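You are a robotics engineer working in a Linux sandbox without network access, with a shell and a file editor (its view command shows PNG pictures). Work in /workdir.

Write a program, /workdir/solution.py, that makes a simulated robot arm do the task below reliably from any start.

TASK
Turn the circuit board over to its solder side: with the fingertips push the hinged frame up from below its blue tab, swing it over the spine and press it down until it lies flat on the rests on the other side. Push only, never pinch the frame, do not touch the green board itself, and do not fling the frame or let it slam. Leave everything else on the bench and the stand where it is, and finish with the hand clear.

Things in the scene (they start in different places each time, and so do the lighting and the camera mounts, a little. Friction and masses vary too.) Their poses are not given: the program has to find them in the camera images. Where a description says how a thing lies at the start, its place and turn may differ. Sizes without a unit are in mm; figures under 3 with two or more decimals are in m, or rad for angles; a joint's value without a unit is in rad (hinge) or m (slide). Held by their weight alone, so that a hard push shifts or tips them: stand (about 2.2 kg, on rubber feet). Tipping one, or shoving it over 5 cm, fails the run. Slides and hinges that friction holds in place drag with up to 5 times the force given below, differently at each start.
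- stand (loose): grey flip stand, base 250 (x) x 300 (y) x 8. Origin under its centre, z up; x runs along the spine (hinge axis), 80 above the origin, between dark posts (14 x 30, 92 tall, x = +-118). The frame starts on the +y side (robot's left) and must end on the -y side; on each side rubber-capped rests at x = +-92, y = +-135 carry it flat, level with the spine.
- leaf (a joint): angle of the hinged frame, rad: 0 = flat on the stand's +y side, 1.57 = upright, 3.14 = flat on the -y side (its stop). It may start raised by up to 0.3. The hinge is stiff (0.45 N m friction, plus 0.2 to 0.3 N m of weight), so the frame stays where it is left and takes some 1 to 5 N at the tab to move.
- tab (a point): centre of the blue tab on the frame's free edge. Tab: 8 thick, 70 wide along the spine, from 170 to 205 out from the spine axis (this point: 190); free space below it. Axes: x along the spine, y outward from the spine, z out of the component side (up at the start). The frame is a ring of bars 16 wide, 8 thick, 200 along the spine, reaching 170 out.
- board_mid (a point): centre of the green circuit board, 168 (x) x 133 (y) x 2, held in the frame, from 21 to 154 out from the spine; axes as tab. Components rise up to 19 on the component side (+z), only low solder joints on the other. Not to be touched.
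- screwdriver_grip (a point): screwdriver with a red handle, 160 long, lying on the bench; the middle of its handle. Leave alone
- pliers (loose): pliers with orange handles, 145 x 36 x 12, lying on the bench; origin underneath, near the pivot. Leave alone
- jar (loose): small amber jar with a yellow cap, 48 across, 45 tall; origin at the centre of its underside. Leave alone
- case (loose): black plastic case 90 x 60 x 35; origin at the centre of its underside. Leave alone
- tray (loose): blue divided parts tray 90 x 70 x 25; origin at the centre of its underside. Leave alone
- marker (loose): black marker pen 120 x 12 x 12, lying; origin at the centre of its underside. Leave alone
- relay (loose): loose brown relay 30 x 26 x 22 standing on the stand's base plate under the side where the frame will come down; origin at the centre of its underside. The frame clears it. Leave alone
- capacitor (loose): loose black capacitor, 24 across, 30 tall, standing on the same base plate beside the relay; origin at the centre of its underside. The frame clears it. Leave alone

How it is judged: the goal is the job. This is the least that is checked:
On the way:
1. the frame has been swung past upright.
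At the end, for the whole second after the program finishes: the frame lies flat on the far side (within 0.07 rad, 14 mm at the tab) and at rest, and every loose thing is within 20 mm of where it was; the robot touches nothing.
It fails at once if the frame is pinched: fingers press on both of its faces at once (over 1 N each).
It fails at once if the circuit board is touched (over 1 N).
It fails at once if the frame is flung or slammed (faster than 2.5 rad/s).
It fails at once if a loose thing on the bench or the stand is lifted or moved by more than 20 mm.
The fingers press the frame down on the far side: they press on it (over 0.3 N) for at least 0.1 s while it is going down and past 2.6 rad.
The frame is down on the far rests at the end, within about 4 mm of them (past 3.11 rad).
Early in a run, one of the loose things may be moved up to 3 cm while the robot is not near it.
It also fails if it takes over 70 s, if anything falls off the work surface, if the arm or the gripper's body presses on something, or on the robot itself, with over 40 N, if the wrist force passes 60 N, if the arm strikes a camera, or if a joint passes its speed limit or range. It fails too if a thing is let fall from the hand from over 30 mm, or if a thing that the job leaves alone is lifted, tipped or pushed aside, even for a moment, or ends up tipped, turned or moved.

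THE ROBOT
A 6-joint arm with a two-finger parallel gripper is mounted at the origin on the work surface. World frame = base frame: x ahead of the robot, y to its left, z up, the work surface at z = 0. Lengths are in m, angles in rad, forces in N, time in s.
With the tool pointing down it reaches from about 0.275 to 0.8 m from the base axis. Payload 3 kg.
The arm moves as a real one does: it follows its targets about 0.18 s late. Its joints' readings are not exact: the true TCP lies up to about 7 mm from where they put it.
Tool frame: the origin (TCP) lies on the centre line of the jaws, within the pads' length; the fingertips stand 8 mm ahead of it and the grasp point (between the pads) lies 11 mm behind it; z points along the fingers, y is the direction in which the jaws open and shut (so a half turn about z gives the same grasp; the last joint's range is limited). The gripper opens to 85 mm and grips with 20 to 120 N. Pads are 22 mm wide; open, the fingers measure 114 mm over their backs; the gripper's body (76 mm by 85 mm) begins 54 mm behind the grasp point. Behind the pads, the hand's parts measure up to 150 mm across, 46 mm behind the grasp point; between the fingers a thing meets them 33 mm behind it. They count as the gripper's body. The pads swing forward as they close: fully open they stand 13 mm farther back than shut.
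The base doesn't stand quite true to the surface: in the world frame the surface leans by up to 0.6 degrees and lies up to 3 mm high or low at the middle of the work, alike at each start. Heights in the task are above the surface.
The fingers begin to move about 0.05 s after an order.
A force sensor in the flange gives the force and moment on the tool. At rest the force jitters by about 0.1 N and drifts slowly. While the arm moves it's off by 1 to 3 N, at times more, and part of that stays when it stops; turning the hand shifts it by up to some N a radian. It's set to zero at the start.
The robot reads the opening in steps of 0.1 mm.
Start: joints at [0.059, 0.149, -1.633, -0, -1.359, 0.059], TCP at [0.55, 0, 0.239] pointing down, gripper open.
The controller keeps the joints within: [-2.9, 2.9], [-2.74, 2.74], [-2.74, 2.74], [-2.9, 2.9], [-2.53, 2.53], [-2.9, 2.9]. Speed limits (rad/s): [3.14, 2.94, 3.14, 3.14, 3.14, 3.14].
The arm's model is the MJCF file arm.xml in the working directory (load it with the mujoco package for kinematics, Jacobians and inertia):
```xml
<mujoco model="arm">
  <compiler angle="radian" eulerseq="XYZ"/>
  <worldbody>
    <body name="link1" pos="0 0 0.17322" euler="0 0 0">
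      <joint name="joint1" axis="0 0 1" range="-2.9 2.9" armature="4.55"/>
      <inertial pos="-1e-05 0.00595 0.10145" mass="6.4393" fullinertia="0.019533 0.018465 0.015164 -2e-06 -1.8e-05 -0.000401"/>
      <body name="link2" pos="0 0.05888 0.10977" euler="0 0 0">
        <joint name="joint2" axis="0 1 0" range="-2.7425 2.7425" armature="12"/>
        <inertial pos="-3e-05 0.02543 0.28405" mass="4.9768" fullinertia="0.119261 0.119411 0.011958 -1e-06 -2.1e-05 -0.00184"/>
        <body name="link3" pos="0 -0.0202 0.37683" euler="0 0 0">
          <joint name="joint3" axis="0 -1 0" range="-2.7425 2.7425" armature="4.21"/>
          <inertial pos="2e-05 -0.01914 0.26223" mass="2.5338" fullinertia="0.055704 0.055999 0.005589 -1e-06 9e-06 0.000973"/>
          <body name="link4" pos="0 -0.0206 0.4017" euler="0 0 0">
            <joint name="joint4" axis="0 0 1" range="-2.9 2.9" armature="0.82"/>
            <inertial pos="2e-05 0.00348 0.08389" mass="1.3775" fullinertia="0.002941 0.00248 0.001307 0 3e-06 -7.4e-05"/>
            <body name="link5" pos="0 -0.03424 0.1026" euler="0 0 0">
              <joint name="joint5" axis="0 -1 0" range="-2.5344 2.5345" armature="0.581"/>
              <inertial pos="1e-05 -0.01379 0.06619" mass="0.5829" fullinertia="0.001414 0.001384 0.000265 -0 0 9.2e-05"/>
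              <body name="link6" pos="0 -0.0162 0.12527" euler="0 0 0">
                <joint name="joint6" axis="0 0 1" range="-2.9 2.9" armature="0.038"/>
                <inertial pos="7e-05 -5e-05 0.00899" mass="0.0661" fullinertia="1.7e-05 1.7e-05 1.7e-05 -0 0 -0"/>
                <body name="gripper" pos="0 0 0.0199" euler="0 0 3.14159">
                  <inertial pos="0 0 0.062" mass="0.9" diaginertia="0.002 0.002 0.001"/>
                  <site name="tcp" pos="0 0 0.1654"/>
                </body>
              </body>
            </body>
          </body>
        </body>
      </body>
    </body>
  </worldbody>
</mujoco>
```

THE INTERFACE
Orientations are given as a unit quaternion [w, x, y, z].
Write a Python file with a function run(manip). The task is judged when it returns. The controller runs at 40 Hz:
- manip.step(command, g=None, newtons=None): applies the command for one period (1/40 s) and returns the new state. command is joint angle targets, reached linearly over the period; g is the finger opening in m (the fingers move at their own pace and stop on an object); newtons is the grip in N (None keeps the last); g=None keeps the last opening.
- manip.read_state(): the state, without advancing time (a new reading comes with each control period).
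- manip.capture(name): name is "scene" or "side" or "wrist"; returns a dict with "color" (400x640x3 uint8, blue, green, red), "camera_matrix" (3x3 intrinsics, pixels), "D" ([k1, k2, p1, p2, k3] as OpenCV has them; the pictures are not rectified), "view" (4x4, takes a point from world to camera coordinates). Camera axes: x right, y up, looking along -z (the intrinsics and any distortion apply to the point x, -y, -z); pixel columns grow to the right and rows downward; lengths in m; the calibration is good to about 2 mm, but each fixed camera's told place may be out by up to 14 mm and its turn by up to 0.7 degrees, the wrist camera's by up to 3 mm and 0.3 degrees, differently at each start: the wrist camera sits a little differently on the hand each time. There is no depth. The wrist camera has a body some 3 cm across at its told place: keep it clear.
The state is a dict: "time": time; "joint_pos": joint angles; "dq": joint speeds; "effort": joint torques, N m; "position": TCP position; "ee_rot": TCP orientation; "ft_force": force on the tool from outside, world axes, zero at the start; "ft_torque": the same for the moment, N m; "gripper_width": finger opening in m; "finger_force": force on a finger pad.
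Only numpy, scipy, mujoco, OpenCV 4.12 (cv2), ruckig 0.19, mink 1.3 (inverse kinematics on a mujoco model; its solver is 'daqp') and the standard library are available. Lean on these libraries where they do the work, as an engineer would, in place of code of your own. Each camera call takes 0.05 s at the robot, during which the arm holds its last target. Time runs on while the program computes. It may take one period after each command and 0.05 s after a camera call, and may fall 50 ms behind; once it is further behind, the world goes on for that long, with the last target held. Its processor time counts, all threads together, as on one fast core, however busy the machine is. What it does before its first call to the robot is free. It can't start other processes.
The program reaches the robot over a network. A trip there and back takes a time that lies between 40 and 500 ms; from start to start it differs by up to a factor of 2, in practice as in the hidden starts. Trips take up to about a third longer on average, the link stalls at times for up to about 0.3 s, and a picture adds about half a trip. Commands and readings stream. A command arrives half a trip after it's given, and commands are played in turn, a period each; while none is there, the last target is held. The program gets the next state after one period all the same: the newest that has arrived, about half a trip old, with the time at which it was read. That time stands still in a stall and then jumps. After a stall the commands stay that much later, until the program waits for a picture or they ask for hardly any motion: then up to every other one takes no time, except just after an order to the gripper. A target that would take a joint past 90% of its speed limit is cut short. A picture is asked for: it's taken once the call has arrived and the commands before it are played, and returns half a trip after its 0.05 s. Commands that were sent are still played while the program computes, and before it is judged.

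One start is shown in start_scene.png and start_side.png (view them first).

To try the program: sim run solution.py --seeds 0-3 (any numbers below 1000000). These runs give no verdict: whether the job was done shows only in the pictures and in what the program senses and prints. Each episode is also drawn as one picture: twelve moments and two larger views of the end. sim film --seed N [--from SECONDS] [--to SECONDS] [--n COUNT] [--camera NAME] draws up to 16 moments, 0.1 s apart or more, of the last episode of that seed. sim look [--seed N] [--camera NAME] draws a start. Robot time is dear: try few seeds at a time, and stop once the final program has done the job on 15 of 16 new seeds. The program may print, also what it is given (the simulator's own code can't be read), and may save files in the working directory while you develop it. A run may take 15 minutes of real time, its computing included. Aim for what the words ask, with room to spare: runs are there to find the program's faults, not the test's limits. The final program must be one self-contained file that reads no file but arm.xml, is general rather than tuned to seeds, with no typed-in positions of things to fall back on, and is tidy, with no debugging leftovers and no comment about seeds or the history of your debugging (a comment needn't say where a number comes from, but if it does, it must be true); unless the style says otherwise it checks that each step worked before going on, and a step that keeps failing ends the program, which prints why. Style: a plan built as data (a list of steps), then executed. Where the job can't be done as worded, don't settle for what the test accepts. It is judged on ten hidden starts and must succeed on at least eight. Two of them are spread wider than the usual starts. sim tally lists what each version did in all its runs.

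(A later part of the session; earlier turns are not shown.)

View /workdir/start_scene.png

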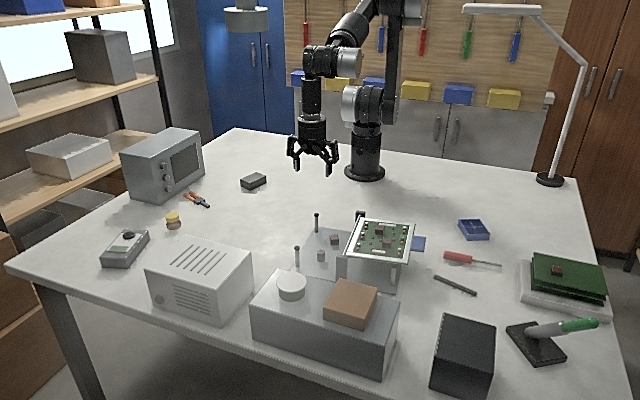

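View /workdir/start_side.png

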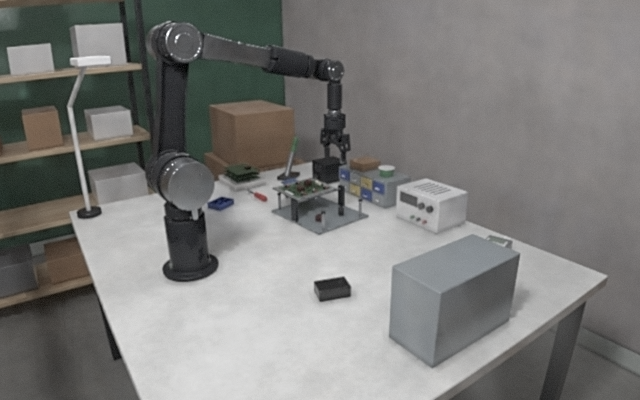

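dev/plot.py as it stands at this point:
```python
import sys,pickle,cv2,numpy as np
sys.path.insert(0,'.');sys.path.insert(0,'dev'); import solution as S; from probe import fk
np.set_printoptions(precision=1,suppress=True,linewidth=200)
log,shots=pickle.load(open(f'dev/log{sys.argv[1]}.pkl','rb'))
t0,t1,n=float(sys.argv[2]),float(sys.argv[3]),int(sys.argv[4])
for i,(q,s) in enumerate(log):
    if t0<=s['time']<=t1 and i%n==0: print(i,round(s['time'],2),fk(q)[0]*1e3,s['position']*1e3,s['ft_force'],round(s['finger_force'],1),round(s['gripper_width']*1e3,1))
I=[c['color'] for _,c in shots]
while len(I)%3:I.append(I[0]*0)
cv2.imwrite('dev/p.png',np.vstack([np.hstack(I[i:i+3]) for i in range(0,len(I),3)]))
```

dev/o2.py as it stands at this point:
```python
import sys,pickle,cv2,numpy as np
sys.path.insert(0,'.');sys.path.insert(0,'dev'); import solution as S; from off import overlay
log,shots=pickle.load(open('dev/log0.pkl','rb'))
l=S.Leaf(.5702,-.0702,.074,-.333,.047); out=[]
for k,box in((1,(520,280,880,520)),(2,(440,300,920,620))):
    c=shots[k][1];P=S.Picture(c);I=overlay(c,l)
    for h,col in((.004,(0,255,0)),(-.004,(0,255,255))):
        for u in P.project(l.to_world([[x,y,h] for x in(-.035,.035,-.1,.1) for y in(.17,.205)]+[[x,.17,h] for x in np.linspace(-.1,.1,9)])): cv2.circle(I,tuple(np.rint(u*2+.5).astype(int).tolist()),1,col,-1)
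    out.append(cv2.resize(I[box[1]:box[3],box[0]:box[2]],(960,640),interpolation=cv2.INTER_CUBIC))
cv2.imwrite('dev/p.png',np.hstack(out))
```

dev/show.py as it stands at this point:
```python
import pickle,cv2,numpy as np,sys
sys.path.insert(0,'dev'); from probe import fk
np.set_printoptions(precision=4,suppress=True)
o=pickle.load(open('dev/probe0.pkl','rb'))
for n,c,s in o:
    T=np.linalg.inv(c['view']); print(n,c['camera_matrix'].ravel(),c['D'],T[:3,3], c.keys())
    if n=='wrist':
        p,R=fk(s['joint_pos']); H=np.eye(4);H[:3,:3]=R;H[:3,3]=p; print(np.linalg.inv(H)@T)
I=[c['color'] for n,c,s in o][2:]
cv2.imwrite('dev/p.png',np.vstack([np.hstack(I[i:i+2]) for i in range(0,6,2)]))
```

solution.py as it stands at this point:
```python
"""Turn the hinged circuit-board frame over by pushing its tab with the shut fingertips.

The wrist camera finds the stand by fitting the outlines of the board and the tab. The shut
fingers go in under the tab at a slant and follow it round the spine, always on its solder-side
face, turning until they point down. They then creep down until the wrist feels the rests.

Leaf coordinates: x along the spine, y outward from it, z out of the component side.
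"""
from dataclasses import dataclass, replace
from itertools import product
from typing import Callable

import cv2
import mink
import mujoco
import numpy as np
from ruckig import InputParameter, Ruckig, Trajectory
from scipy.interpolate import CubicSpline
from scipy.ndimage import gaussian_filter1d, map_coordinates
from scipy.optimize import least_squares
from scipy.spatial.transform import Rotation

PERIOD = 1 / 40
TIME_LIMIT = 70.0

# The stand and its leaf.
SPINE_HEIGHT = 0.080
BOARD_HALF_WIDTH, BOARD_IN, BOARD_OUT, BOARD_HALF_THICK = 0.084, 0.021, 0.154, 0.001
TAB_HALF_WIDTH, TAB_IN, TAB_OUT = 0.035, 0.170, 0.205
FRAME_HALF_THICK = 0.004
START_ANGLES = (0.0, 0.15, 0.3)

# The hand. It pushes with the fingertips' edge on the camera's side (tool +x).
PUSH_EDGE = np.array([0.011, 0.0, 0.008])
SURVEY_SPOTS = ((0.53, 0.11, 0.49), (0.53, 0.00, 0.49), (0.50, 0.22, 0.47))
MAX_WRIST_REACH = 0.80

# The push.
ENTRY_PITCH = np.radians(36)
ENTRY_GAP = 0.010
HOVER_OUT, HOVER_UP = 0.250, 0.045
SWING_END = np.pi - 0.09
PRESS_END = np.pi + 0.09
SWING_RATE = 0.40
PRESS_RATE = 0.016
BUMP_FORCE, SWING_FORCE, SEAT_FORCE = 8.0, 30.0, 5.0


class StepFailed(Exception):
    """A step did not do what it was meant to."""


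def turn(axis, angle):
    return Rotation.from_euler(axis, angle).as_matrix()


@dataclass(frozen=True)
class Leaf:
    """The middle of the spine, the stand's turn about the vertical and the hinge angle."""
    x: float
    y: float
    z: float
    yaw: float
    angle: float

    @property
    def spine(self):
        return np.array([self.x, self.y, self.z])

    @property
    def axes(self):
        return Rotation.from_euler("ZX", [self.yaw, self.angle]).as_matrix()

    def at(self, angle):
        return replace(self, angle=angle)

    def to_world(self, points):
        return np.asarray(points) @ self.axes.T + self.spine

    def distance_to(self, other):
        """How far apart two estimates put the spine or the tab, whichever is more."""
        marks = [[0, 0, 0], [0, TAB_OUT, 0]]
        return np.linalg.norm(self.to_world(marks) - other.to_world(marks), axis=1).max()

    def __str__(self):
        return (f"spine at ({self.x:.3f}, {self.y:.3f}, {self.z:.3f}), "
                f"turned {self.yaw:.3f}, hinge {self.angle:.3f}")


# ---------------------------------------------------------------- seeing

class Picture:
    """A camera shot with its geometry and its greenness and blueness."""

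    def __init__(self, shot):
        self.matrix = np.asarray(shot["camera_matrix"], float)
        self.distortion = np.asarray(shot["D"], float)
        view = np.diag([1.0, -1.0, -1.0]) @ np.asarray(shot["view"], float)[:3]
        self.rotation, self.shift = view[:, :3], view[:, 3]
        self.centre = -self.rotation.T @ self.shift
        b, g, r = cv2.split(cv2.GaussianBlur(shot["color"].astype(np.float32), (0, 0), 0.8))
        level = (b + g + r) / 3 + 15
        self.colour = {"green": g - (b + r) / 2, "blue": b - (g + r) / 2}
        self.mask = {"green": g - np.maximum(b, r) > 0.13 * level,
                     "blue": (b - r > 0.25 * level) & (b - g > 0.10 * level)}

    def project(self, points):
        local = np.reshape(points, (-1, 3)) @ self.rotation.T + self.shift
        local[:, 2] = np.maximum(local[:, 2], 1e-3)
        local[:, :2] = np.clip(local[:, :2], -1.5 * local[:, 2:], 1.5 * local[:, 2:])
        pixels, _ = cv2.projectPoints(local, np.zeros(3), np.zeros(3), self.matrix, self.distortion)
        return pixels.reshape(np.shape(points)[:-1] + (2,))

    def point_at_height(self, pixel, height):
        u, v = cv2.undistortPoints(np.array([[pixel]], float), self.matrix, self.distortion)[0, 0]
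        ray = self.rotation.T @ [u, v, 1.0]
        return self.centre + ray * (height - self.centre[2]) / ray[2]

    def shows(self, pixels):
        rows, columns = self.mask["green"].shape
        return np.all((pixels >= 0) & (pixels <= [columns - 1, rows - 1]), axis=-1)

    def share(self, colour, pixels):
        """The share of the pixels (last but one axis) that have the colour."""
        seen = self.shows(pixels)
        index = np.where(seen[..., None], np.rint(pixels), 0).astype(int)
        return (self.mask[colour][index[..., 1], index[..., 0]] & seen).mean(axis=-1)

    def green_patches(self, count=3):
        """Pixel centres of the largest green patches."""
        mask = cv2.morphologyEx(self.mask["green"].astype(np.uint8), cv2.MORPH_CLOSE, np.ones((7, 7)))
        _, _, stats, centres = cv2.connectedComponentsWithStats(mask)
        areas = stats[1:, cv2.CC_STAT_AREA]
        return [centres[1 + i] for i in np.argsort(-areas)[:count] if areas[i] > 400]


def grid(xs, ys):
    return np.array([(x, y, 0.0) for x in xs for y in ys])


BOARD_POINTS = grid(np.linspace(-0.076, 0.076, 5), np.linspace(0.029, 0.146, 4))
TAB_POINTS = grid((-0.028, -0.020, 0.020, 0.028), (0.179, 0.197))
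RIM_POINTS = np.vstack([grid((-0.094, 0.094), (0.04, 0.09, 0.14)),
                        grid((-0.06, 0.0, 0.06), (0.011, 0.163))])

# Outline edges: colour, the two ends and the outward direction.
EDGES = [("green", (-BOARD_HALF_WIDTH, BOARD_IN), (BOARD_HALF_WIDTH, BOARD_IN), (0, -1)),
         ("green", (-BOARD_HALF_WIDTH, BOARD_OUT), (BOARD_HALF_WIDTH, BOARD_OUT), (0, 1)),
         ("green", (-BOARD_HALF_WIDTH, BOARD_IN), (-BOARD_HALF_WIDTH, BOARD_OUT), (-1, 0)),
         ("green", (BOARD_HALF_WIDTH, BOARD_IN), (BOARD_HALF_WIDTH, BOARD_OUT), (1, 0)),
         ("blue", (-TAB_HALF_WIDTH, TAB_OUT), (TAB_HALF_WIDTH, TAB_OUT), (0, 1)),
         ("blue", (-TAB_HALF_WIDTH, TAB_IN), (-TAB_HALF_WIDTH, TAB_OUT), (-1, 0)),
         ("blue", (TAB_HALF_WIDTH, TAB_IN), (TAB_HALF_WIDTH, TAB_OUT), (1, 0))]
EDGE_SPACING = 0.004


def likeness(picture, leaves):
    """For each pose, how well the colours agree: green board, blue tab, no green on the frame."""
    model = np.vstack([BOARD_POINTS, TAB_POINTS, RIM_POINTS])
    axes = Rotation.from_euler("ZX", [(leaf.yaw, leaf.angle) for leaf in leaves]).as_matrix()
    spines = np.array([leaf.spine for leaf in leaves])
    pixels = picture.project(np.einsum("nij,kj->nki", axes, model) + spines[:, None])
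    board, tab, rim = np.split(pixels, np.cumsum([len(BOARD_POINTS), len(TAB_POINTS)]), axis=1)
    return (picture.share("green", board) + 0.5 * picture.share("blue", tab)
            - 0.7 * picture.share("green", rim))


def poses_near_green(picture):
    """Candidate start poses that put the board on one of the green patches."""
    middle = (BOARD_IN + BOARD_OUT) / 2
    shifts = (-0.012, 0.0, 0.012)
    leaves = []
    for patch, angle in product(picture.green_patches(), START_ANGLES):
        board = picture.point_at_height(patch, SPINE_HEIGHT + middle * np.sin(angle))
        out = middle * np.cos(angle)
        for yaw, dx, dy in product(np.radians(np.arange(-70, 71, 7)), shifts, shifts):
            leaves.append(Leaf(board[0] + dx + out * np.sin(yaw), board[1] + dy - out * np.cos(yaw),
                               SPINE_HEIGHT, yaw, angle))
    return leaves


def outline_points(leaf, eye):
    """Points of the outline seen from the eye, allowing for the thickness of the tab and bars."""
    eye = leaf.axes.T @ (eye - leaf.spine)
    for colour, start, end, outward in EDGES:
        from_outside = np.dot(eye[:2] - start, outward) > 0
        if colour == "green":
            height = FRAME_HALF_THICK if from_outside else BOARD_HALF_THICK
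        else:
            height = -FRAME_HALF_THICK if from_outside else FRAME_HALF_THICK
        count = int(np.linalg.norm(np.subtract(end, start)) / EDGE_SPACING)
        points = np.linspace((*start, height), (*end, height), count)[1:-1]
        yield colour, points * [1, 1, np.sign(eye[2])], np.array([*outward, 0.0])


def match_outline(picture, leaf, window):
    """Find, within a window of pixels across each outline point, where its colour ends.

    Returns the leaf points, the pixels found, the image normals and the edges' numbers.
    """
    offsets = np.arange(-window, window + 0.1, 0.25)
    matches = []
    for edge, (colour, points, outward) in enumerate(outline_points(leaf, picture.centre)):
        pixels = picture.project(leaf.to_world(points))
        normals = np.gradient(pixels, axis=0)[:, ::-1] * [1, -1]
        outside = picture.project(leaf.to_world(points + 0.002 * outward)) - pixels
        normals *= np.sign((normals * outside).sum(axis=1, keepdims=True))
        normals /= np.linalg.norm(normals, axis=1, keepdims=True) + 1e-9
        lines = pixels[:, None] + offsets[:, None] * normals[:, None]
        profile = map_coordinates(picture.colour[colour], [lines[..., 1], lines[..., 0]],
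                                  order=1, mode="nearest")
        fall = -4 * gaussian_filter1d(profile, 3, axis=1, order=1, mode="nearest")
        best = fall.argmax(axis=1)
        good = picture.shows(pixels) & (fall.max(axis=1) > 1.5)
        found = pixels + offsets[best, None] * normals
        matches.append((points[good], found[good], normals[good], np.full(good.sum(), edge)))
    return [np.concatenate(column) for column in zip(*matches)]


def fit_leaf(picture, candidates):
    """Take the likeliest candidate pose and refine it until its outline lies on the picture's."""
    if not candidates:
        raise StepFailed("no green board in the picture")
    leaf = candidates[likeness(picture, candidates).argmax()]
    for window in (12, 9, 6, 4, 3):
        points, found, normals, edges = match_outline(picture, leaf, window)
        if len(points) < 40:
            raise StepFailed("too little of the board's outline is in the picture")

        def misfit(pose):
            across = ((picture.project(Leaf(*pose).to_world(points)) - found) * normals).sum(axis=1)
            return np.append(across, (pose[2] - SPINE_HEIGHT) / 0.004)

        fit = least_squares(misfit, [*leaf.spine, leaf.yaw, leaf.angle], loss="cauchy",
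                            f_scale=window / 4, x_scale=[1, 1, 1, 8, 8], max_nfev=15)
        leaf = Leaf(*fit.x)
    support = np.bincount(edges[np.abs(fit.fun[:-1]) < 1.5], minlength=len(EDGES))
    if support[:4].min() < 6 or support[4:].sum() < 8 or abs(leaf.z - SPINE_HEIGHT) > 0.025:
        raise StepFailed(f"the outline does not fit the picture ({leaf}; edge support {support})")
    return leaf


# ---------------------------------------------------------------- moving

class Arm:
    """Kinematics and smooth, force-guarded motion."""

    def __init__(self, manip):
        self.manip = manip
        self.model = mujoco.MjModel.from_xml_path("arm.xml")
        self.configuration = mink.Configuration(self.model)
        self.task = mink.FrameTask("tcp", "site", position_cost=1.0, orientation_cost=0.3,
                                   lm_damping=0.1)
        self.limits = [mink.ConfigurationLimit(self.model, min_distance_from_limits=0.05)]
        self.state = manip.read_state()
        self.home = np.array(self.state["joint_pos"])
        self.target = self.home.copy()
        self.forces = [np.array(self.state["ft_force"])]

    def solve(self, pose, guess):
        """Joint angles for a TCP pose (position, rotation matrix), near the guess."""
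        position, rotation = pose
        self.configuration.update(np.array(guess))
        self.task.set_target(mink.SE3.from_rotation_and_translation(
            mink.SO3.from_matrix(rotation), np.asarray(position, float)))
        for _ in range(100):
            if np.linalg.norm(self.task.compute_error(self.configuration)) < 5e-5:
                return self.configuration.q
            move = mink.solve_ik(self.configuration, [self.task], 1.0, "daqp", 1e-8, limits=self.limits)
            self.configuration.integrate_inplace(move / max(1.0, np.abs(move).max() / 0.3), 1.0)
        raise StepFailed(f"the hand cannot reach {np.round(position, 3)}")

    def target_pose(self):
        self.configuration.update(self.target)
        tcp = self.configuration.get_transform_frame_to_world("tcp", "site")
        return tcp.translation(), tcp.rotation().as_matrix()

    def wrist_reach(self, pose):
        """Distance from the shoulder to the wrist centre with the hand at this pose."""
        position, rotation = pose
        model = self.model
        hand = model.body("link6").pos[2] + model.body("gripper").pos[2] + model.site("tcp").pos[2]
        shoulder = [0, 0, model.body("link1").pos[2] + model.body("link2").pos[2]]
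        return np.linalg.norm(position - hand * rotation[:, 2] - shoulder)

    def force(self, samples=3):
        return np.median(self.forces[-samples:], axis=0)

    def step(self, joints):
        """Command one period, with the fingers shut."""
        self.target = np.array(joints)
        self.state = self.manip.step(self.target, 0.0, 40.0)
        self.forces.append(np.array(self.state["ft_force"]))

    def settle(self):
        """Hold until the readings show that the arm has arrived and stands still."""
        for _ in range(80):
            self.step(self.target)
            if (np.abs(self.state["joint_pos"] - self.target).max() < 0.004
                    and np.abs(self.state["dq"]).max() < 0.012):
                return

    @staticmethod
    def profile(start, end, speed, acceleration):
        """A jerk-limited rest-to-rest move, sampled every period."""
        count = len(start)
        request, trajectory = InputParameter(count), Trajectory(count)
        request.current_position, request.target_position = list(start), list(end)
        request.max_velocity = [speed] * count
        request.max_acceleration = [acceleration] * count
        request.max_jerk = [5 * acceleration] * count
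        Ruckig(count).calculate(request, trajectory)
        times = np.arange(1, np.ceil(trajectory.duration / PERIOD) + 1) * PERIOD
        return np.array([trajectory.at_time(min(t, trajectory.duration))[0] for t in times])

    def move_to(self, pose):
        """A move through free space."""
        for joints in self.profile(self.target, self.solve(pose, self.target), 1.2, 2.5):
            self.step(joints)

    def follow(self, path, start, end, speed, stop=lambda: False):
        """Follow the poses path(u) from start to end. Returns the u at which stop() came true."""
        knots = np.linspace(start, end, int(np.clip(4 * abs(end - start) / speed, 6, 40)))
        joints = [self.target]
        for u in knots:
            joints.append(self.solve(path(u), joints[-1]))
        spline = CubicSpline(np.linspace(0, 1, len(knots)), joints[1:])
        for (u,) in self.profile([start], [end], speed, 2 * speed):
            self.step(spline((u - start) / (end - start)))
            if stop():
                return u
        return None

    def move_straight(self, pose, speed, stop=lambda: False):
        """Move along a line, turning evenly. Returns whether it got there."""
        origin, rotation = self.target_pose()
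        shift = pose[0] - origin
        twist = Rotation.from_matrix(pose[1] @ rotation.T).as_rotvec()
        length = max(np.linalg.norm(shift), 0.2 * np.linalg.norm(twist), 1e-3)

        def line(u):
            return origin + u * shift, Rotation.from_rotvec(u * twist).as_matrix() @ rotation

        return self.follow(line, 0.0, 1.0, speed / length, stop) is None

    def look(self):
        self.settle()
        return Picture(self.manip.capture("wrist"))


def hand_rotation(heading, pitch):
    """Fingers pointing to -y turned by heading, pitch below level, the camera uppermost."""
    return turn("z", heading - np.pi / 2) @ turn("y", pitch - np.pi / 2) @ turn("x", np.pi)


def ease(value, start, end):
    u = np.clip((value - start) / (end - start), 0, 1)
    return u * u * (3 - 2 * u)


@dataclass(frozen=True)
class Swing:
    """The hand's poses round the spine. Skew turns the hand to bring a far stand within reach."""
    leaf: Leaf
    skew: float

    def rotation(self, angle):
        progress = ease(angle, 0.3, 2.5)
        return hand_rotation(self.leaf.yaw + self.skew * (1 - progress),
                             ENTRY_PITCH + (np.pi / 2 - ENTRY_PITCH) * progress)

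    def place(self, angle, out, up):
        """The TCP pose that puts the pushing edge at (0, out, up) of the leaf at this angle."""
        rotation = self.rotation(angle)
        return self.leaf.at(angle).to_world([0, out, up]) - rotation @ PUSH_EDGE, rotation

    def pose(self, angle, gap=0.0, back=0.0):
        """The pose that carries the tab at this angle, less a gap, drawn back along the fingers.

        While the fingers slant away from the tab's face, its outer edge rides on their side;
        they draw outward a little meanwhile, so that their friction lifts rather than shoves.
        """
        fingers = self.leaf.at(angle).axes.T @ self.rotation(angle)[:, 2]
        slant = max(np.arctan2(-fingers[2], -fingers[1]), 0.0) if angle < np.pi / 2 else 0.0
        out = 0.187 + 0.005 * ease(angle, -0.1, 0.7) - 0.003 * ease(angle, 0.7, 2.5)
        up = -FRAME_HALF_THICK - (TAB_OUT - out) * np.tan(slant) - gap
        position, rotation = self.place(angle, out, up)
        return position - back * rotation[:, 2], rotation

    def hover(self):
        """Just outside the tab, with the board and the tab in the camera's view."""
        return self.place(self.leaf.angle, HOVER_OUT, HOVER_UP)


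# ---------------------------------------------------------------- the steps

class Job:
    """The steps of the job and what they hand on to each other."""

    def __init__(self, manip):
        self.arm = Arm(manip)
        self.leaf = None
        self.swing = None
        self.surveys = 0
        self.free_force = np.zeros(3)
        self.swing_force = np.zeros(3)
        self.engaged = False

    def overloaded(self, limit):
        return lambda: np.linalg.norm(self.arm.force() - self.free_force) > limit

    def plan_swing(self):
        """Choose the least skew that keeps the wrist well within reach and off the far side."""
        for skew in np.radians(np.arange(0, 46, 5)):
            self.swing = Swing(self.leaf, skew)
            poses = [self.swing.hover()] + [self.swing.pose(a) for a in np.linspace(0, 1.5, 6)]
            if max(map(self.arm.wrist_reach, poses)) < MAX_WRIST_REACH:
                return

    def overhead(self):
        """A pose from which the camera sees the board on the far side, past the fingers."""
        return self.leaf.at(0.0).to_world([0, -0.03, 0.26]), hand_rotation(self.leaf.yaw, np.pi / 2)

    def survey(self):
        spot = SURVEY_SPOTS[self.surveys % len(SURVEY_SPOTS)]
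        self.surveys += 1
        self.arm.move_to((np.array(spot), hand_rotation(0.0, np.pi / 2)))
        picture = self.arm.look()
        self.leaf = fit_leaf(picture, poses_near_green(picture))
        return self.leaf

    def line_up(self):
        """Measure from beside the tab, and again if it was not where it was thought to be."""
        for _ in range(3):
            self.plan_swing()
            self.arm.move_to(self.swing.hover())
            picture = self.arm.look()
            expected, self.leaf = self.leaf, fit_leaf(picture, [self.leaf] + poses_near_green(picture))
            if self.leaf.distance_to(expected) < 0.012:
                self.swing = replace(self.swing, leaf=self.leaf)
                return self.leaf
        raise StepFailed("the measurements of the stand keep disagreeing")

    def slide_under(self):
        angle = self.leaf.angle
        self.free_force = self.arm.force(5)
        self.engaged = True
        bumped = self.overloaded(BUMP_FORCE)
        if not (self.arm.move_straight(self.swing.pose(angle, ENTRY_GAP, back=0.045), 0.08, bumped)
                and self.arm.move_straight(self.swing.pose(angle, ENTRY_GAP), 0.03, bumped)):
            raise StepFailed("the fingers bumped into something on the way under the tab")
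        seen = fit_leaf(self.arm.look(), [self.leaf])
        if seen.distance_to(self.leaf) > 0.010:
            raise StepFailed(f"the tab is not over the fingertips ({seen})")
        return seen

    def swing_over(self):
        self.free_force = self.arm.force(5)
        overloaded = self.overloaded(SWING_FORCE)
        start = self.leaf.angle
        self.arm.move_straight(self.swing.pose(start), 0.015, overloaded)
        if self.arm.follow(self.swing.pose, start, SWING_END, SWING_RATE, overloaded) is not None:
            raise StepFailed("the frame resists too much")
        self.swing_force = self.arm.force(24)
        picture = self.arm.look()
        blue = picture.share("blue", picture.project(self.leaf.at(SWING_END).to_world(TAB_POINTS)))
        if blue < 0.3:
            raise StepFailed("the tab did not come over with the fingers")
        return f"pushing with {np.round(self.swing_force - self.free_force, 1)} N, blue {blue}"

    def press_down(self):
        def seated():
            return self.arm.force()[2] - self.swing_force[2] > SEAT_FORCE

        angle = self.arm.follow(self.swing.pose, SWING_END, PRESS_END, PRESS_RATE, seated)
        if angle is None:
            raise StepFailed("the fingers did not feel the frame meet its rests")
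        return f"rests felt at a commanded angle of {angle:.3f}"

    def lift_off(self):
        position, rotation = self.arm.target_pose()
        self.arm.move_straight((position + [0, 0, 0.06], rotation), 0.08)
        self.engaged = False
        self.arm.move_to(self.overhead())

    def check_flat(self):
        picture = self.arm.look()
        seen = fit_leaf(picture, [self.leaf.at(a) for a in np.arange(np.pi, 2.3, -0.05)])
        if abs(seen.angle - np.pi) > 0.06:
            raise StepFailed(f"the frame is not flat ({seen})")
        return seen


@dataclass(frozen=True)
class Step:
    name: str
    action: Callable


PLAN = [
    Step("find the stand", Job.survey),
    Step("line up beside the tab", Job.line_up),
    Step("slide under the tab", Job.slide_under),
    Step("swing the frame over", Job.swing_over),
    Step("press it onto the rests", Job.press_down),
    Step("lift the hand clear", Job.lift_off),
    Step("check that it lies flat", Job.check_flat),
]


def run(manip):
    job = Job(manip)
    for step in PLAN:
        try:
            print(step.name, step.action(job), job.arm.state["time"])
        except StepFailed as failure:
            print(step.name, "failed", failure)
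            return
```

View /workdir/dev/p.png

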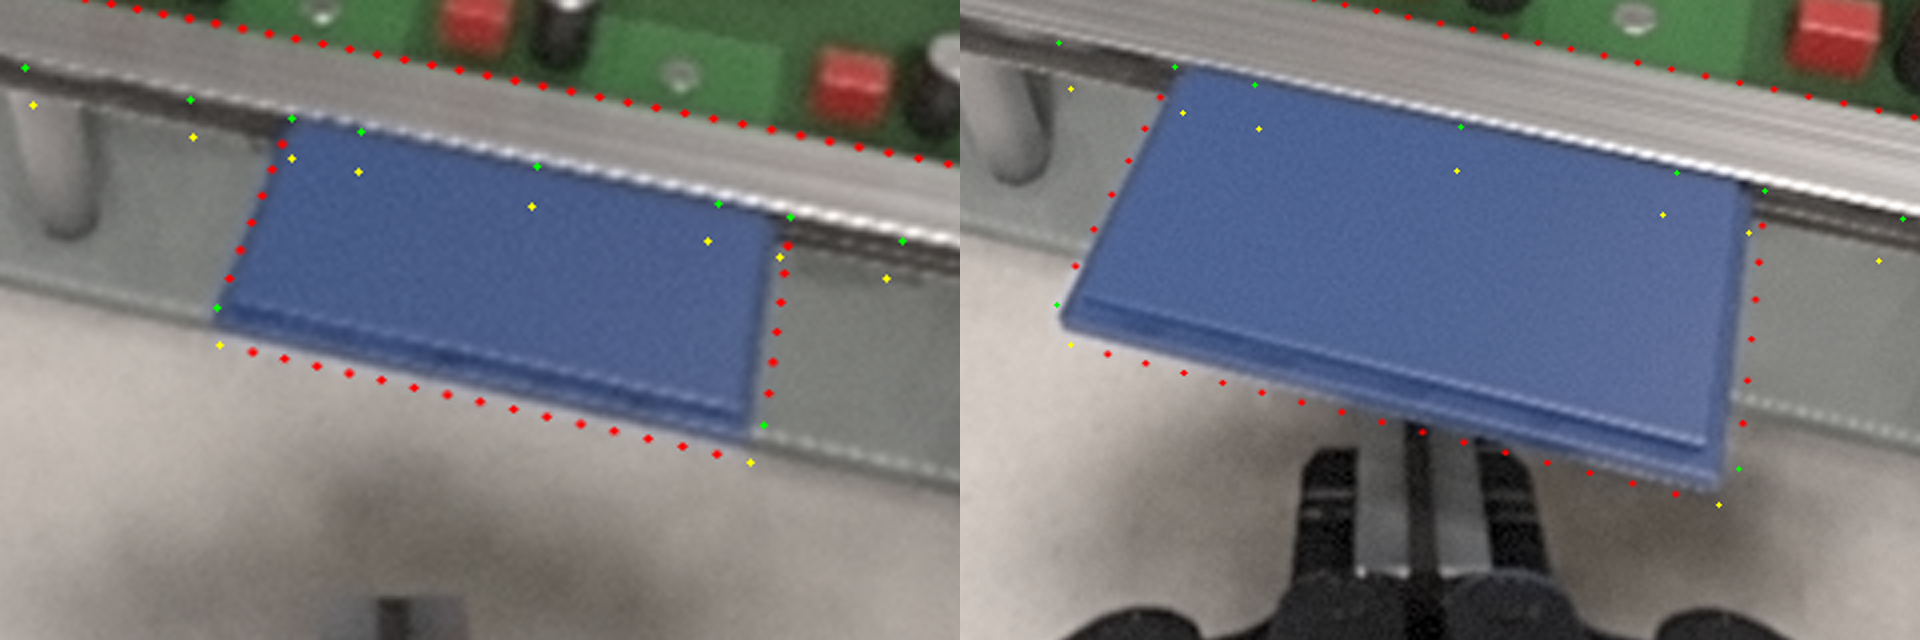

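```bash
cd /workdir; python - <<'E'
s=open('solution.py').read()
s=s.replace('''        if colour == "green":
            height = FRAME_HALF_THICK if from_outside else BOARD_HALF_THICK
        else:
            height = -FRAME_HALF_THICK if from_outside else FRAME_HALF_THICK
''','''        if colour == "green":
            height = FRAME_HALF_THICK if from_outside else BOARD_HALF_THICK
        else:
            height = 0.0
''')
open('solution.py','w').write(s)
E
cat > dev/o3.py <<'E'
import sys,pickle,cv2,numpy as np
sys.path.insert(0,'.');sys.path.insert(0,'dev'); import solution as S
np.set_printoptions(precision=2,suppress=True,linewidth=200)
log,shots=pickle.load(open('dev/log0.pkl','rb')); o=pickle.load(open('dev/probe0.pkl','rb'))
for hb in(.004,.003,.002):
  S.FRAME_HALF_THICK=hb; print(hb)
  for c in [c for _,c in shots]+[o[i][1] for i in(2,3,5)]:
    P=S.Picture(c); l=S.fit_leaf(P,S.poses_near_green(P))
    p,f,n,e=S.match_outline(P,l,3); r=((f-P.project(l.to_world(p)))*n).sum(1)
    print(l,np.array([np.median(r[e==k]) for k in range(7)]),np.bincount(e),np.median(abs(r)).round(2))
E
python dev/o3.py
```

```text
0.004
spine at (0.572, -0.070, 0.071), turned -0.337, hinge 0.029 [ 0.   -0.25  0.    0.    0.   -0.25 -0.25] [29 40 19 23 15  6  6] 0.25
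spine at (0.571, -0.069, 0.075), turned -0.335, hinge 0.048 [-0.25 -0.25  0.   -0.25  0.25 -0.37  0.  ] [33 40 31 22 15  6  6] 0.25
spine at (0.570, -0.069, 0.074), turned -0.336, hinge 0.050 [-0.25 -0.25  0.25 -0.37  0.25 -1.25  0.25] [29 40 31 20 15  6  6] 0.25
spine at (0.569, -0.073, 0.071), turned -0.334, hinge 0.072 [-0.5  -0.5   0.75  0.25  0.25 -0.5  -0.75] [36 40 20 31 15  6  6] 0.5
spine at (0.571, -0.073, 0.069), turned -0.333, hinge 0.062 [-0.25 -0.25  0.25  0.25  0.   -0.25 -0.37] [25 39 19 20 15  6  6] 0.25
spine at (0.572, -0.070, 0.074), turned -0.332, hinge 0.046 [0.   0.   0.   0.   0.   0.25 0.12] [20 40 19 19 15  6  6] 0.25
0.003
spine at (0.572, -0.070, 0.071), turned -0.337, hinge 0.029 [ 0.   -0.25  0.    0.    0.   -0.25 -0.25] [29 40 19 23 15  6  6] 0.25
spine at (0.571, -0.070, 0.074), turned -0.336, hinge 0.050 [-0.25 -0.5   0.   -0.12  1.25 -0.5   0.  ] [31 40 31 22 15  6  6] 0.5
spine at (0.570, -0.069, 0.074), turned -0.339, hinge 0.050 [-0.5  -0.75 -0.25  0.25  1.25 -1.    0.  ] [29 40 31 21 15  6  6] 0.75
spine at (0.569, -0.073, 0.071), turned -0.334, hinge 0.072 [-0.5  -0.5   0.75  0.25  0.25 -0.5  -0.75] [36 40 20 31 15  6  6] 0.5
spine at (0.571, -0.073, 0.069), turned -0.334, hinge 0.062 [-0.25 -0.25  0.    0.25  0.   -0.25 -0.5 ] [25 39 19 20 15  6  6] 0.25
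spine at (0.572, -0.071, 0.073), turned -0.331, hinge 0.048 [ 0.   -0.25 -0.25 -0.25  0.25  0.25  0.  ] [20 40 20 19 15  6  6] 0.25
0.002
spine at (0.572, -0.070, 0.071), turned -0.337, hinge 0.029 [ 0.   -0.25  0.    0.    0.   -0.25 -0.25] [29 40 19 23 15  6  6] 0.25
spine at (0.571, -0.071, 0.074), turned -0.335, hinge 0.055 [-0.25 -0.25  0.25  0.    1.75 -0.5  -0.12] [31 40 31 21 15  6  6] 0.5
spine at (0.566, -0.068, 0.074), turned -0.365, hinge 0.049 [ 0.12 -1.62 -1.75  1.5   0.75  0.62 -0.12] [28 28 30 17 15  6  6] 1.25
spine at (0.569, -0.073, 0.071), turned -0.334, hinge 0.072 [-0.5  -0.5   0.75  0.25  0.25 -0.5  -0.75] [36 40 20 31 15  6  6] 0.5
spine at (0.571, -0.073, 0.069), turned -0.334, hinge 0.063 [-0.25 -0.25  0.    0.25  0.   -0.25 -0.5 ] [25 39 19 20 15  6  6] 0.25
spine at (0.573, -0.072, 0.073), turned -0.329, hinge 0.050 [ 0.   -0.25 -0.25 -0.25  0.75  0.5   0.  ] [20 40 20 19 15  6  6] 0.25
```

```bash
cd /workdir; cat solution.py dev/rec.txt > dev/try.py; sim run dev/try.py --seeds 2;python dev/plot.py 1 8 70 8
```

View /workdir/dev/p.png

```text
seed 2: ran (29.4 s)
  peaks (forces smoothed over 0.04 s; joint_speed as a share of its limit): {'wrist_N': 15.89, 'joint_speed': 0.4}
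  printed:
    find the stand spine at (0.572, -0.070, 0.071), turned -0.337, hinge 0.029 2.6333
    line up beside the tab spine at (0.571, -0.070, 0.075), turned -0.335, hinge 0.048 4.625
    slide under the tab spine at (0.570, -0.069, 0.075), turned -0.337, hinge 0.049 8.4083
    swing the frame over pushing with [-1.2 -3.7  2.8] N, blue 0.375 18.475
    press it onto the rests rests felt at a commanded angle of 3.147 24.95
    lift the hand clear None 27.4
    check that it lies flat spine at (0.570, -0.069, 0.067), turned -0.336, hinge 3.100 27.875
    log 1
seed 2 drawn, picture: /workdir/pics/film_3_2.png
1 run
312 8.17 [634.1 121.6  53.6] [634.3 124.3  55.6] [-2.2  0.2  1.1] 0.0 0.0
320 8.35 [634.1 121.4  53.5] [634.1 122.1  54. ] [-2.2  0.8  1.2] 0.0 0.0
328 8.75 [634.1 121.4  53.5] [634.1 121.4  53.5] [-2.3  0.6  1. ] 0.0 0.0
336 8.95 [634.1 121.3  54.4] [634.1 121.4  53.5] [-2.1  0.6  1. ] 0.0 0.0
344 9.15 [634.  121.2  56.5] [634.  121.4  53.7] [-2.   0.1  0.7] 0.0 0.0
352 9.36 [634.  121.1  59.4] [634.5 121.7  55.7] [-2.1  0.4  1. ] 0.0 0.0
360 9.55 [633.9 121.   61.8] [634.8 121.9  57.7] [-2.4  0.3  0.6] 0.0 0.0
368 9.75 [633.9 120.9  63.2] [634.2 121.5  60.7] [-2.1  0.2  0.8] 0.0 0.0
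376 9.95 [633.9 120.9  63.4] [634.3 121.3  62.5] [-2.4  0.5  0.2] 0.0 0.0
384 10.16 [633.9 121.   64.2] [634.3 120.4  63.4] [-2.2  0.5  0.3] 0.0 0.0
392 10.35 [634.  121.1  70.3] [634.2 120.3  63.9] [-2.4  0.4  0.2] 0.0 0.0
400 10.55 [634.  121.   83.2] [634.2 120.4  67. ] [-2.2  0.  -5.3] 1.9 0.0
408 10.75 [633.5 119.7 100.1] [634.  120.5  78. ] [-1.2 -0.3 -5.3] 1.9 -0.0
416 10.94 [632.6 117.1 116.8] [633.5 120.5  93.3] [-1.1 -0.8 -4.7] 2.0 -0.0
424 11.16 [631.2 113.2 133.1] [632.6 119.  111.8] [-1.5  0.  -4.8] 2.0 -0.0
432 11.36 [629.5 108.  148.8] [631.3 114.8 128. ] [-3.2 -0.4 -5.6] 2.1 0.0
440 11.55 [627.3 101.6 163.8] [630.2 109.8 143.7] [-3.9  0.7 -5. ] 2.2 0.0
448 11.75 [624.7  94.  178.1] [629.1 103.3 160.1] [-3.7  1.4 -4.9] 2.2 0.0
456 11.95 [621.7  85.2 191.5] [625.8  95.9 174.4] [ 1.  -0.6 -4.2] 2.3 -0.0
464 12.15 [618.5  75.5 203.8] [622.3  87.6 188. ] [ 1.2  0.5 -5.7] 2.4 -0.0
472 12.35 [615.   65.2 215. ] [619.3  78.7 200. ] [ 0.2  0.7 -5. ] 2.5 -0.0
480 12.55 [611.3  54.1 225.3] [615.9  68.8 211.3] [-0.8  0.9 -5.3] 2.5 -0.0
488 12.74 [607.3  42.2 234.6] [612.5  58.6 221.5] [-1.4  3.1 -3.7] 2.4 0.0
496 12.96 [603.1  29.7 242.9] [608.3  46.  232.1] [-2.2  4.  -2.8] 2.4 0.0
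504 13.15 [598.8  16.6 250.2] [604.4  34.2 240.4] [-2.9  5.4 -0.9] 2.4 0.0
512 13.36 [594.2   3.  256.3] [599.9  20.8 248.5] [-3.7  5.9 -0.9] 2.3 0.0
520 13.55 [589.6 -10.9 261.2] [595.6   8.  254.9] [-4.1  6.1 -0.1] 2.3 0.0
528 13.75 [584.8 -25.2 265. ] [591.   -5.9 260.5] [-3.7  5.5  0.4] 2.3 0.0
536 13.95 [580.  -39.7 267.5] [586.3 -20.1 264.8] [-4.   5.9  1.8] 2.2 0.0
544 14.15 [575.2 -54.3 268.8] [581.5 -34.5 268. ] [-3.   5.3  2.6] 2.2 0.0
552 14.35 [570.3 -68.9 268.9] [576.6 -49.1 269.9] [-3.9  4.7  2.7] 2.1 0.0
560 14.55 [565.4 -83.4 267.7] [571.8 -63.8 270.4] [-4.   4.8  3. ] 2.1 0.0
568 14.75 [560.6 -97.8 265.2] [567.2 -78.6 268.9] [-2.2  3.7  5.2] 2.0 0.0
576 14.95 [ 555.9 -111.8  261.6] [562.4 -93.2 266.4] [-2.9  2.6  5.1] 2.0 0.0
584 15.15 [ 551.3 -125.5  256.8] [ 557.5 -107.3  263. ] [-2.3  2.9  5.7] 1.9 0.0
592 15.35 [ 546.8 -138.8  250.8] [ 552.8 -121.1  258.5] [-2.9  2.5  5.9] 1.9 0.0
600 15.56 [ 542.5 -151.5  243.7] [ 548.1 -135.   252.6] [-3.3  1.7  5.6] 1.9 0.0
608 15.75 [ 538.4 -163.5  235.5] [ 543.8 -147.4  246.2] [-3.5  1.8  5.8] 1.8 0.0
616 15.95 [ 534.5 -174.9  226.3] [ 539.5 -159.8  238.5] [-2.3  0.8  5.3] 1.8 0.0
624 16.16 [ 530.9 -185.4  216.1] [ 535.6 -171.2  230.5] [-3.5  3.8  0.5] 1.7 0.0
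632 16.36 [ 527.6 -195.2  205.1] [ 532.2 -182.   222.3] [-3.2  3.4  2.2] 1.6 0.0
640 16.56 [ 524.5 -204.   193.2] [ 528.7 -193.1  209.9] [-4.  -0.7  5. ] 1.7 0.0
648 16.75 [ 521.8 -211.9  180.6] [ 525.8 -201.7  197.8] [-3.6 -1.5  5.4] 1.6 -0.0
656 16.95 [ 519.3 -218.8  167.4] [ 522.9 -209.5  185.1] [-2.2 -2.1  4.8] 1.6 -0.0
664 17.14 [ 517.3 -224.7  153.6] [ 521.4 -213.5  177.9] [-2.6 -0.7  4.4] 1.6 -0.0
672 17.35 [ 515.6 -229.5  139.4] [ 519.2 -219.5  165.7] [-3.  -1.   4.5] 1.6 -0.0
680 17.55 [ 514.3 -233.2  124.8] [ 517.1 -225.3  151.8] [-2.8 -2.4  4.7] 1.6 -0.0
688 17.76 [ 513.5 -235.5  112.2] [ 515.3 -230.1  136.9] [-3.6 -3.   3.5] 1.5 -0.0
696 17.96 [ 513.2 -236.4  105.2] [ 514.1 -233.6  122.5] [-3.9 -3.2  3.8] 1.5 -0.0
704 18.15 [ 513.1 -236.6  103.6] [ 513.3 -235.6  111.3] [-3.5 -3.1  3.2] 1.5 -0.0
712 18.35 [ 513.1 -236.6  103.6] [ 513.  -236.4  105. ] [-3.7 -3.1  3.6] 1.5 -0.0
720 18.73 [ 513.1 -236.6  103.6] [ 513.  -236.5  103.6] [-4.9 -2.2  3.5] 1.5 0.0
728 18.92 [ 513.1 -236.6  103.5] [ 513.1 -236.6  103.6] [-5.3 -2.2  3.7] 1.5 0.0
736 18.97 [ 513.1 -236.7  103.1] [ 513.1 -236.6  103.6] [-5.1 -1.8  3.6] 1.5 0.0
744 19.32 [ 513.1 -236.7  102.6] [ 513.1 -236.6  103.4] [-5.8 -1.4  3.7] 1.5 0.0
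752 19.52 [ 513.1 -236.8  102. ] [ 513.3 -236.6  103. ] [-5.7 -0.6  3.4] 1.5 0.0
760 19.73 [ 513.1 -236.8  101.4] [ 513.2 -236.6  102.1] [-5.  -2.7  3.6] 1.5 -0.0
768 19.93 [ 513.  -236.9  100.8] [ 513.2 -236.6  101.6] [-5.4 -2.1  3.3] 1.5 0.0
776 20.13 [ 513.  -236.9  100.2] [ 513.2 -236.8  101.1] [-3.8  1.3  3.1] 1.5 0.0
784 20.32 [ 513.  -237.    99.6] [ 513.1 -236.9  100.3] [-2.7  1.4  3.1] 1.4 -0.0
792 20.52 [ 513. -237.   99.] [ 513.1 -236.9   99.8] [-3.1  1.7  2.6] 1.4 -0.0
800 20.73 [ 513.  -237.1   98.4] [ 513.1 -237.    99.3] [-2.9  2.1  2.9] 1.4 0.0
808 20.93 [ 513.  -237.1   97.8] [ 513.  -237.    98.5] [-2.1  1.7  3.1] 1.4 -0.0
816 21.12 [ 512.9 -237.2   97.2] [ 513.  -237.1   98. ] [-2.7  1.9  3. ] 1.4 -0.0
824 21.32 [ 512.9 -237.2   96.6] [ 513.  -237.1   97.4] [-2.1  1.9  3. ] 1.4 -0.0
832 21.52 [ 512.9 -237.3   96. ] [ 513.  -237.2   96.7] [-1.9  1.7  3. ] 1.4 -0.0
840 21.73 [ 512.9 -237.3   95.4] [ 513.  -237.2   96.3] [-2.3  2.1  3. ] 1.4 -0.0
848 21.92 [ 512.9 -237.3   94.8] [ 512.9 -237.2   95.6] [-1.4  1.5  3.3] 1.4 -0.0
856 22.12 [ 512.9 -237.4   94.2] [ 512.9 -237.3   94.9] [-1.4  1.6  3.2] 1.4 -0.0
864 22.33 [ 512.9 -237.4   93.6] [ 512.9 -237.3   94.4] [-2.2  2.2  3.2] 1.4 -0.0
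872 22.52 [ 512.9 -237.4   92.9] [ 512.9 -237.3   93.7] [-1.8  1.6  3. ] 1.4 -0.0
880 22.73 [ 512.8 -237.5   92.3] [ 512.9 -237.4   93.1] [-1.8  2.   3.3] 1.4 -0.0
888 22.93 [ 512.8 -237.5   91.7] [ 512.9 -237.4   92.6] [-2.4  2.3  3. ] 1.4 -0.0
896 23.12 [ 512.8 -237.5   91.1] [ 512.8 -237.4   91.8] [-2.   1.9  3.7] 1.4 -0.0
904 23.33 [ 512.8 -237.6   90.5] [ 512.8 -237.5   91.3] [-1.7  2.3  3.6] 1.4 -0.0
912 23.53 [ 512.8 -237.6   89.9] [ 512.9 -237.5   90.8] [-2.5  2.4  3.4] 1.4 0.0
920 23.73 [ 512.8 -237.6   89.3] [ 512.8 -237.5   90. ] [-1.9  1.9  3.3] 1.4 -0.0
928 23.93 [ 512.8 -237.6   88.7] [ 512.8 -237.5   89.5] [-2.1  2.1  3.4] 1.4 -0.0
936 24.12 [ 512.8 -237.6   88.1] [ 512.8 -237.6   89. ] [-2.3  2.5  3.8] 1.4 0.0
944 24.32 [ 512.8 -237.7   87.5] [ 512.8 -237.6   88.2] [-1.5  2.1  3.5] 1.4 -0.0
952 24.52 [ 512.8 -237.7   86.9] [ 512.8 -237.6   87.7] [-1.9  2.   3.4] 1.4 -0.0
960 24.73 [ 512.8 -237.7   86.3] [ 512.8 -237.6   87.2] [-2.7  2.4  3.5] 1.5 -0.0
968 24.93 [ 512.8 -237.7   85.7] [ 512.9 -237.7   87.1] [-4.2  3.2  9.4] 4.3 0.0
976 25.06 [ 512.8 -237.7   86.3] [ 512.9 -237.7   87. ] [-5.2  3.5 12.8] 6.1 0.0
984 25.33 [ 512.8 -237.7   91.9] [ 512.9 -237.7   86.9] [-5.8  3.7 15.7] 7.4 0.0
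992 25.52 [ 512.8 -237.7  103.9] [ 512.9 -237.7   86.9] [-5.9  3.9 15.5] 7.4 0.0
1000 25.73 [ 512.8 -237.7  119.6] [ 511.8 -237.3   87.5] [-2.6 -0.9  0.2] 0.0 0.0
1008 25.93 [ 512.8 -237.7  134.1] [ 509.5 -236.4  102.1] [-2.8 -0.7 -0.8] 0.0 0.0
1016 26.13 [ 512.8 -237.7  142.9] [ 512.4 -237.5  122.8] [-3.2 -0.2 -0.4] 0.0 0.0
1024 26.33 [ 512.8 -237.7  145.6] [ 512.7 -237.7  136.5] [-3.  -0.1  0.1] 0.0 0.0
1032 26.37 [ 514.9 -236.1  149.7] [ 512.7 -237.7  138.2] [-2.9 -0.5 -0.8] 0.0 0.0
1040 26.73 [ 537.  -210.5  189.4] [ 512.7 -237.7  145.4] [-2.9 -1.  -0.5] 0.0 0.0
1048 26.93 [ 550.7 -165.1  246.7] [ 517.6 -235.1  157.5] [-5.1 -1.8 -2.5] 0.0 0.0
1056 27.12 [ 557.4 -119.3  303.9] [ 539.2 -205.6  201.5] [-3.1 -0.5 -2.2] 0.0 0.0
1064 27.32 [561.3 -98.3 333.8] [ 551.7 -158.5  260.9] [-2.3 -0.2 -0.8] 0.0 0.0
1072 27.53 [561.4 -97.9 334.6] [ 559.6 -115.9  315.1] [-2.9 -0.1  0.3] 0.0 0.0
1080 27.73 [561.4 -97.9 334.6] [ 561.2 -101.1  333.4] [-2.6 -0.1  0.5] 0.0 0.0
```

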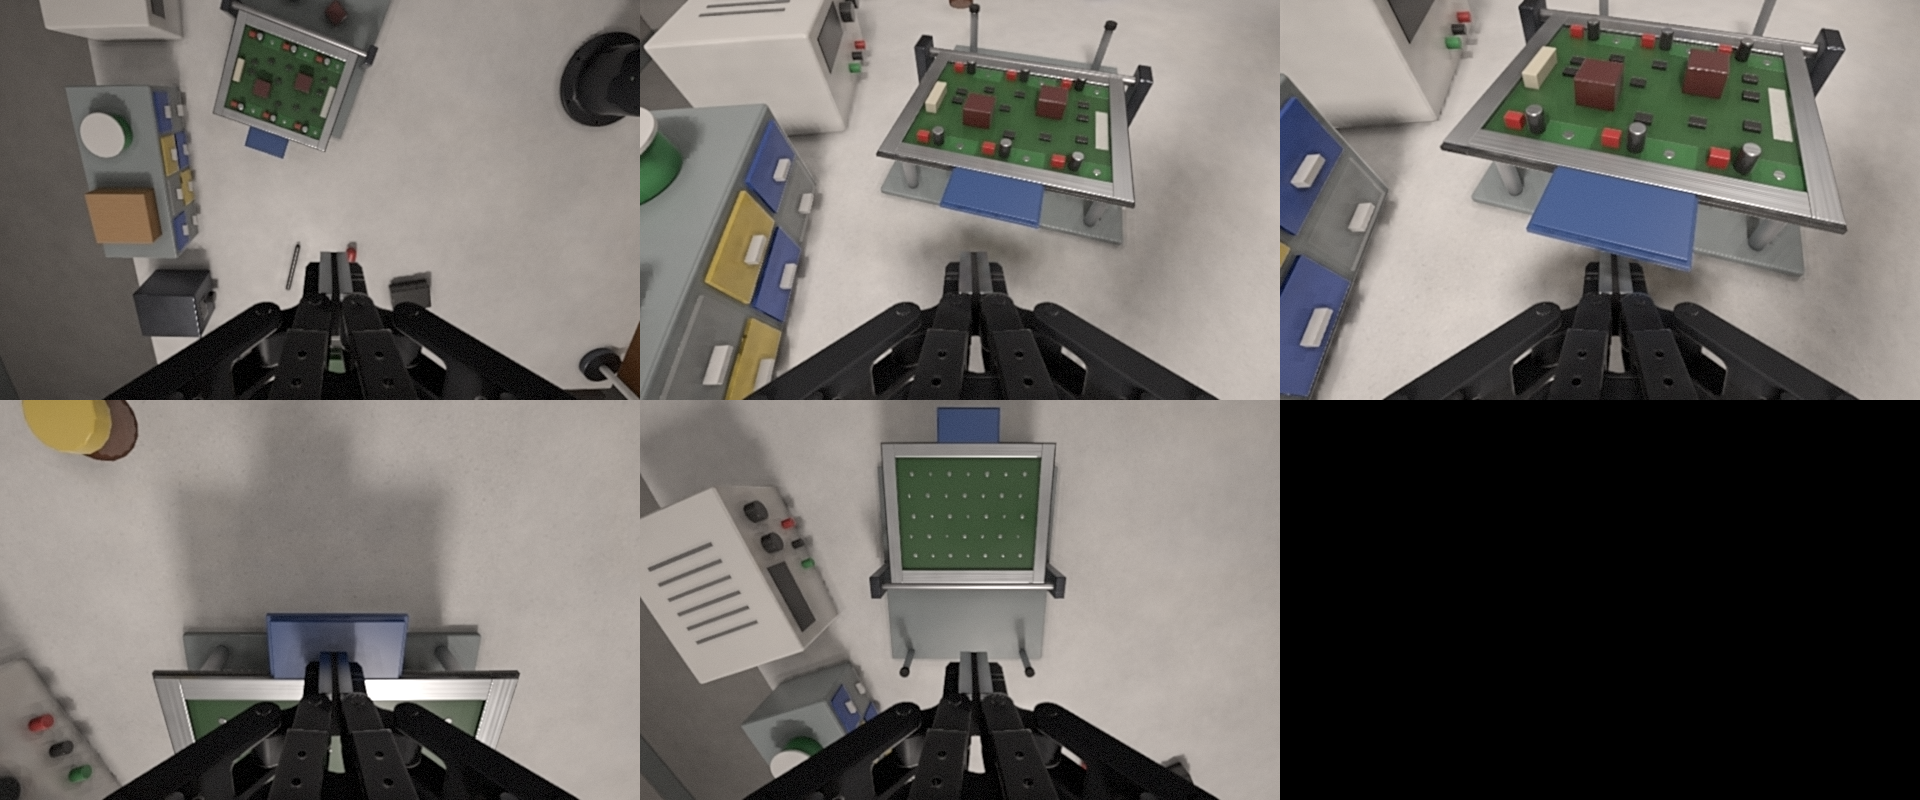

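```bash
cd /workdir; for s in $(seq 15 54); do sim look --seed $s >/dev/null; done
cat > dev/dist.py <<'E'
import sys,pickle,cv2,numpy as np
sys.path.insert(0,'.'); import solution as S
c=dict(pickle.load(open('dev/probe0.pkl','rb'))[0][1]); R=[];Is=[]
for s in range(2,55):
    c['color']=cv2.imread(f'pics/look_{s}.png'); P=S.Picture(c)
    P.mask['green'][:,470:]=0
    C=S.poses_near_green(P); k=S.likeness(P,C); l=C[k.argmax()]; R.append((s,l.x,l.y,l.yaw,l.angle,k.max()))
np.set_printoptions(precision=2,suppress=True); R=np.array(R); print(R); print(R.min(0),R.max(0))
E
python dev/dist.py
```

View /workdir/pics/film_3_2.png

```text
Traceback (most recent call last):
  File "/workdir/dev/dist.py", line 7, in <module>
    C=S.poses_near_green(P); k=S.likeness(P,C); l=C[k.argmax()]; R.append((s,l.x,l.y,l.yaw,l.angle,k.max()))
                               ~~~~~~~~~~^^^^^
  File "/workdir/solution.py", line 160, in likeness
    axes = Rotation.from_euler("ZX", [(leaf.yaw, leaf.angle) for leaf in leaves]).as_matrix()
           ~~~~~~~~~~~~~~~~~~~^^^^^^^^^^^^^^^^^^^^^^^^^^^^^^^^^^^^^^^^^^^^^^^^^^^
  File "scipy/spatial/transform/_rotation.pyx", line 1428, in scipy.spatial.transform._rotation.Rotation.from_euler
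  File "scipy/spatial/transform/_rotation.pyx", line 541, in scipy.spatial.transform._rotation._format_angles
ValueError: Expected `angles` to be at most 2-dimensional with width equal to number of axes specified, got (0,) for shape
```

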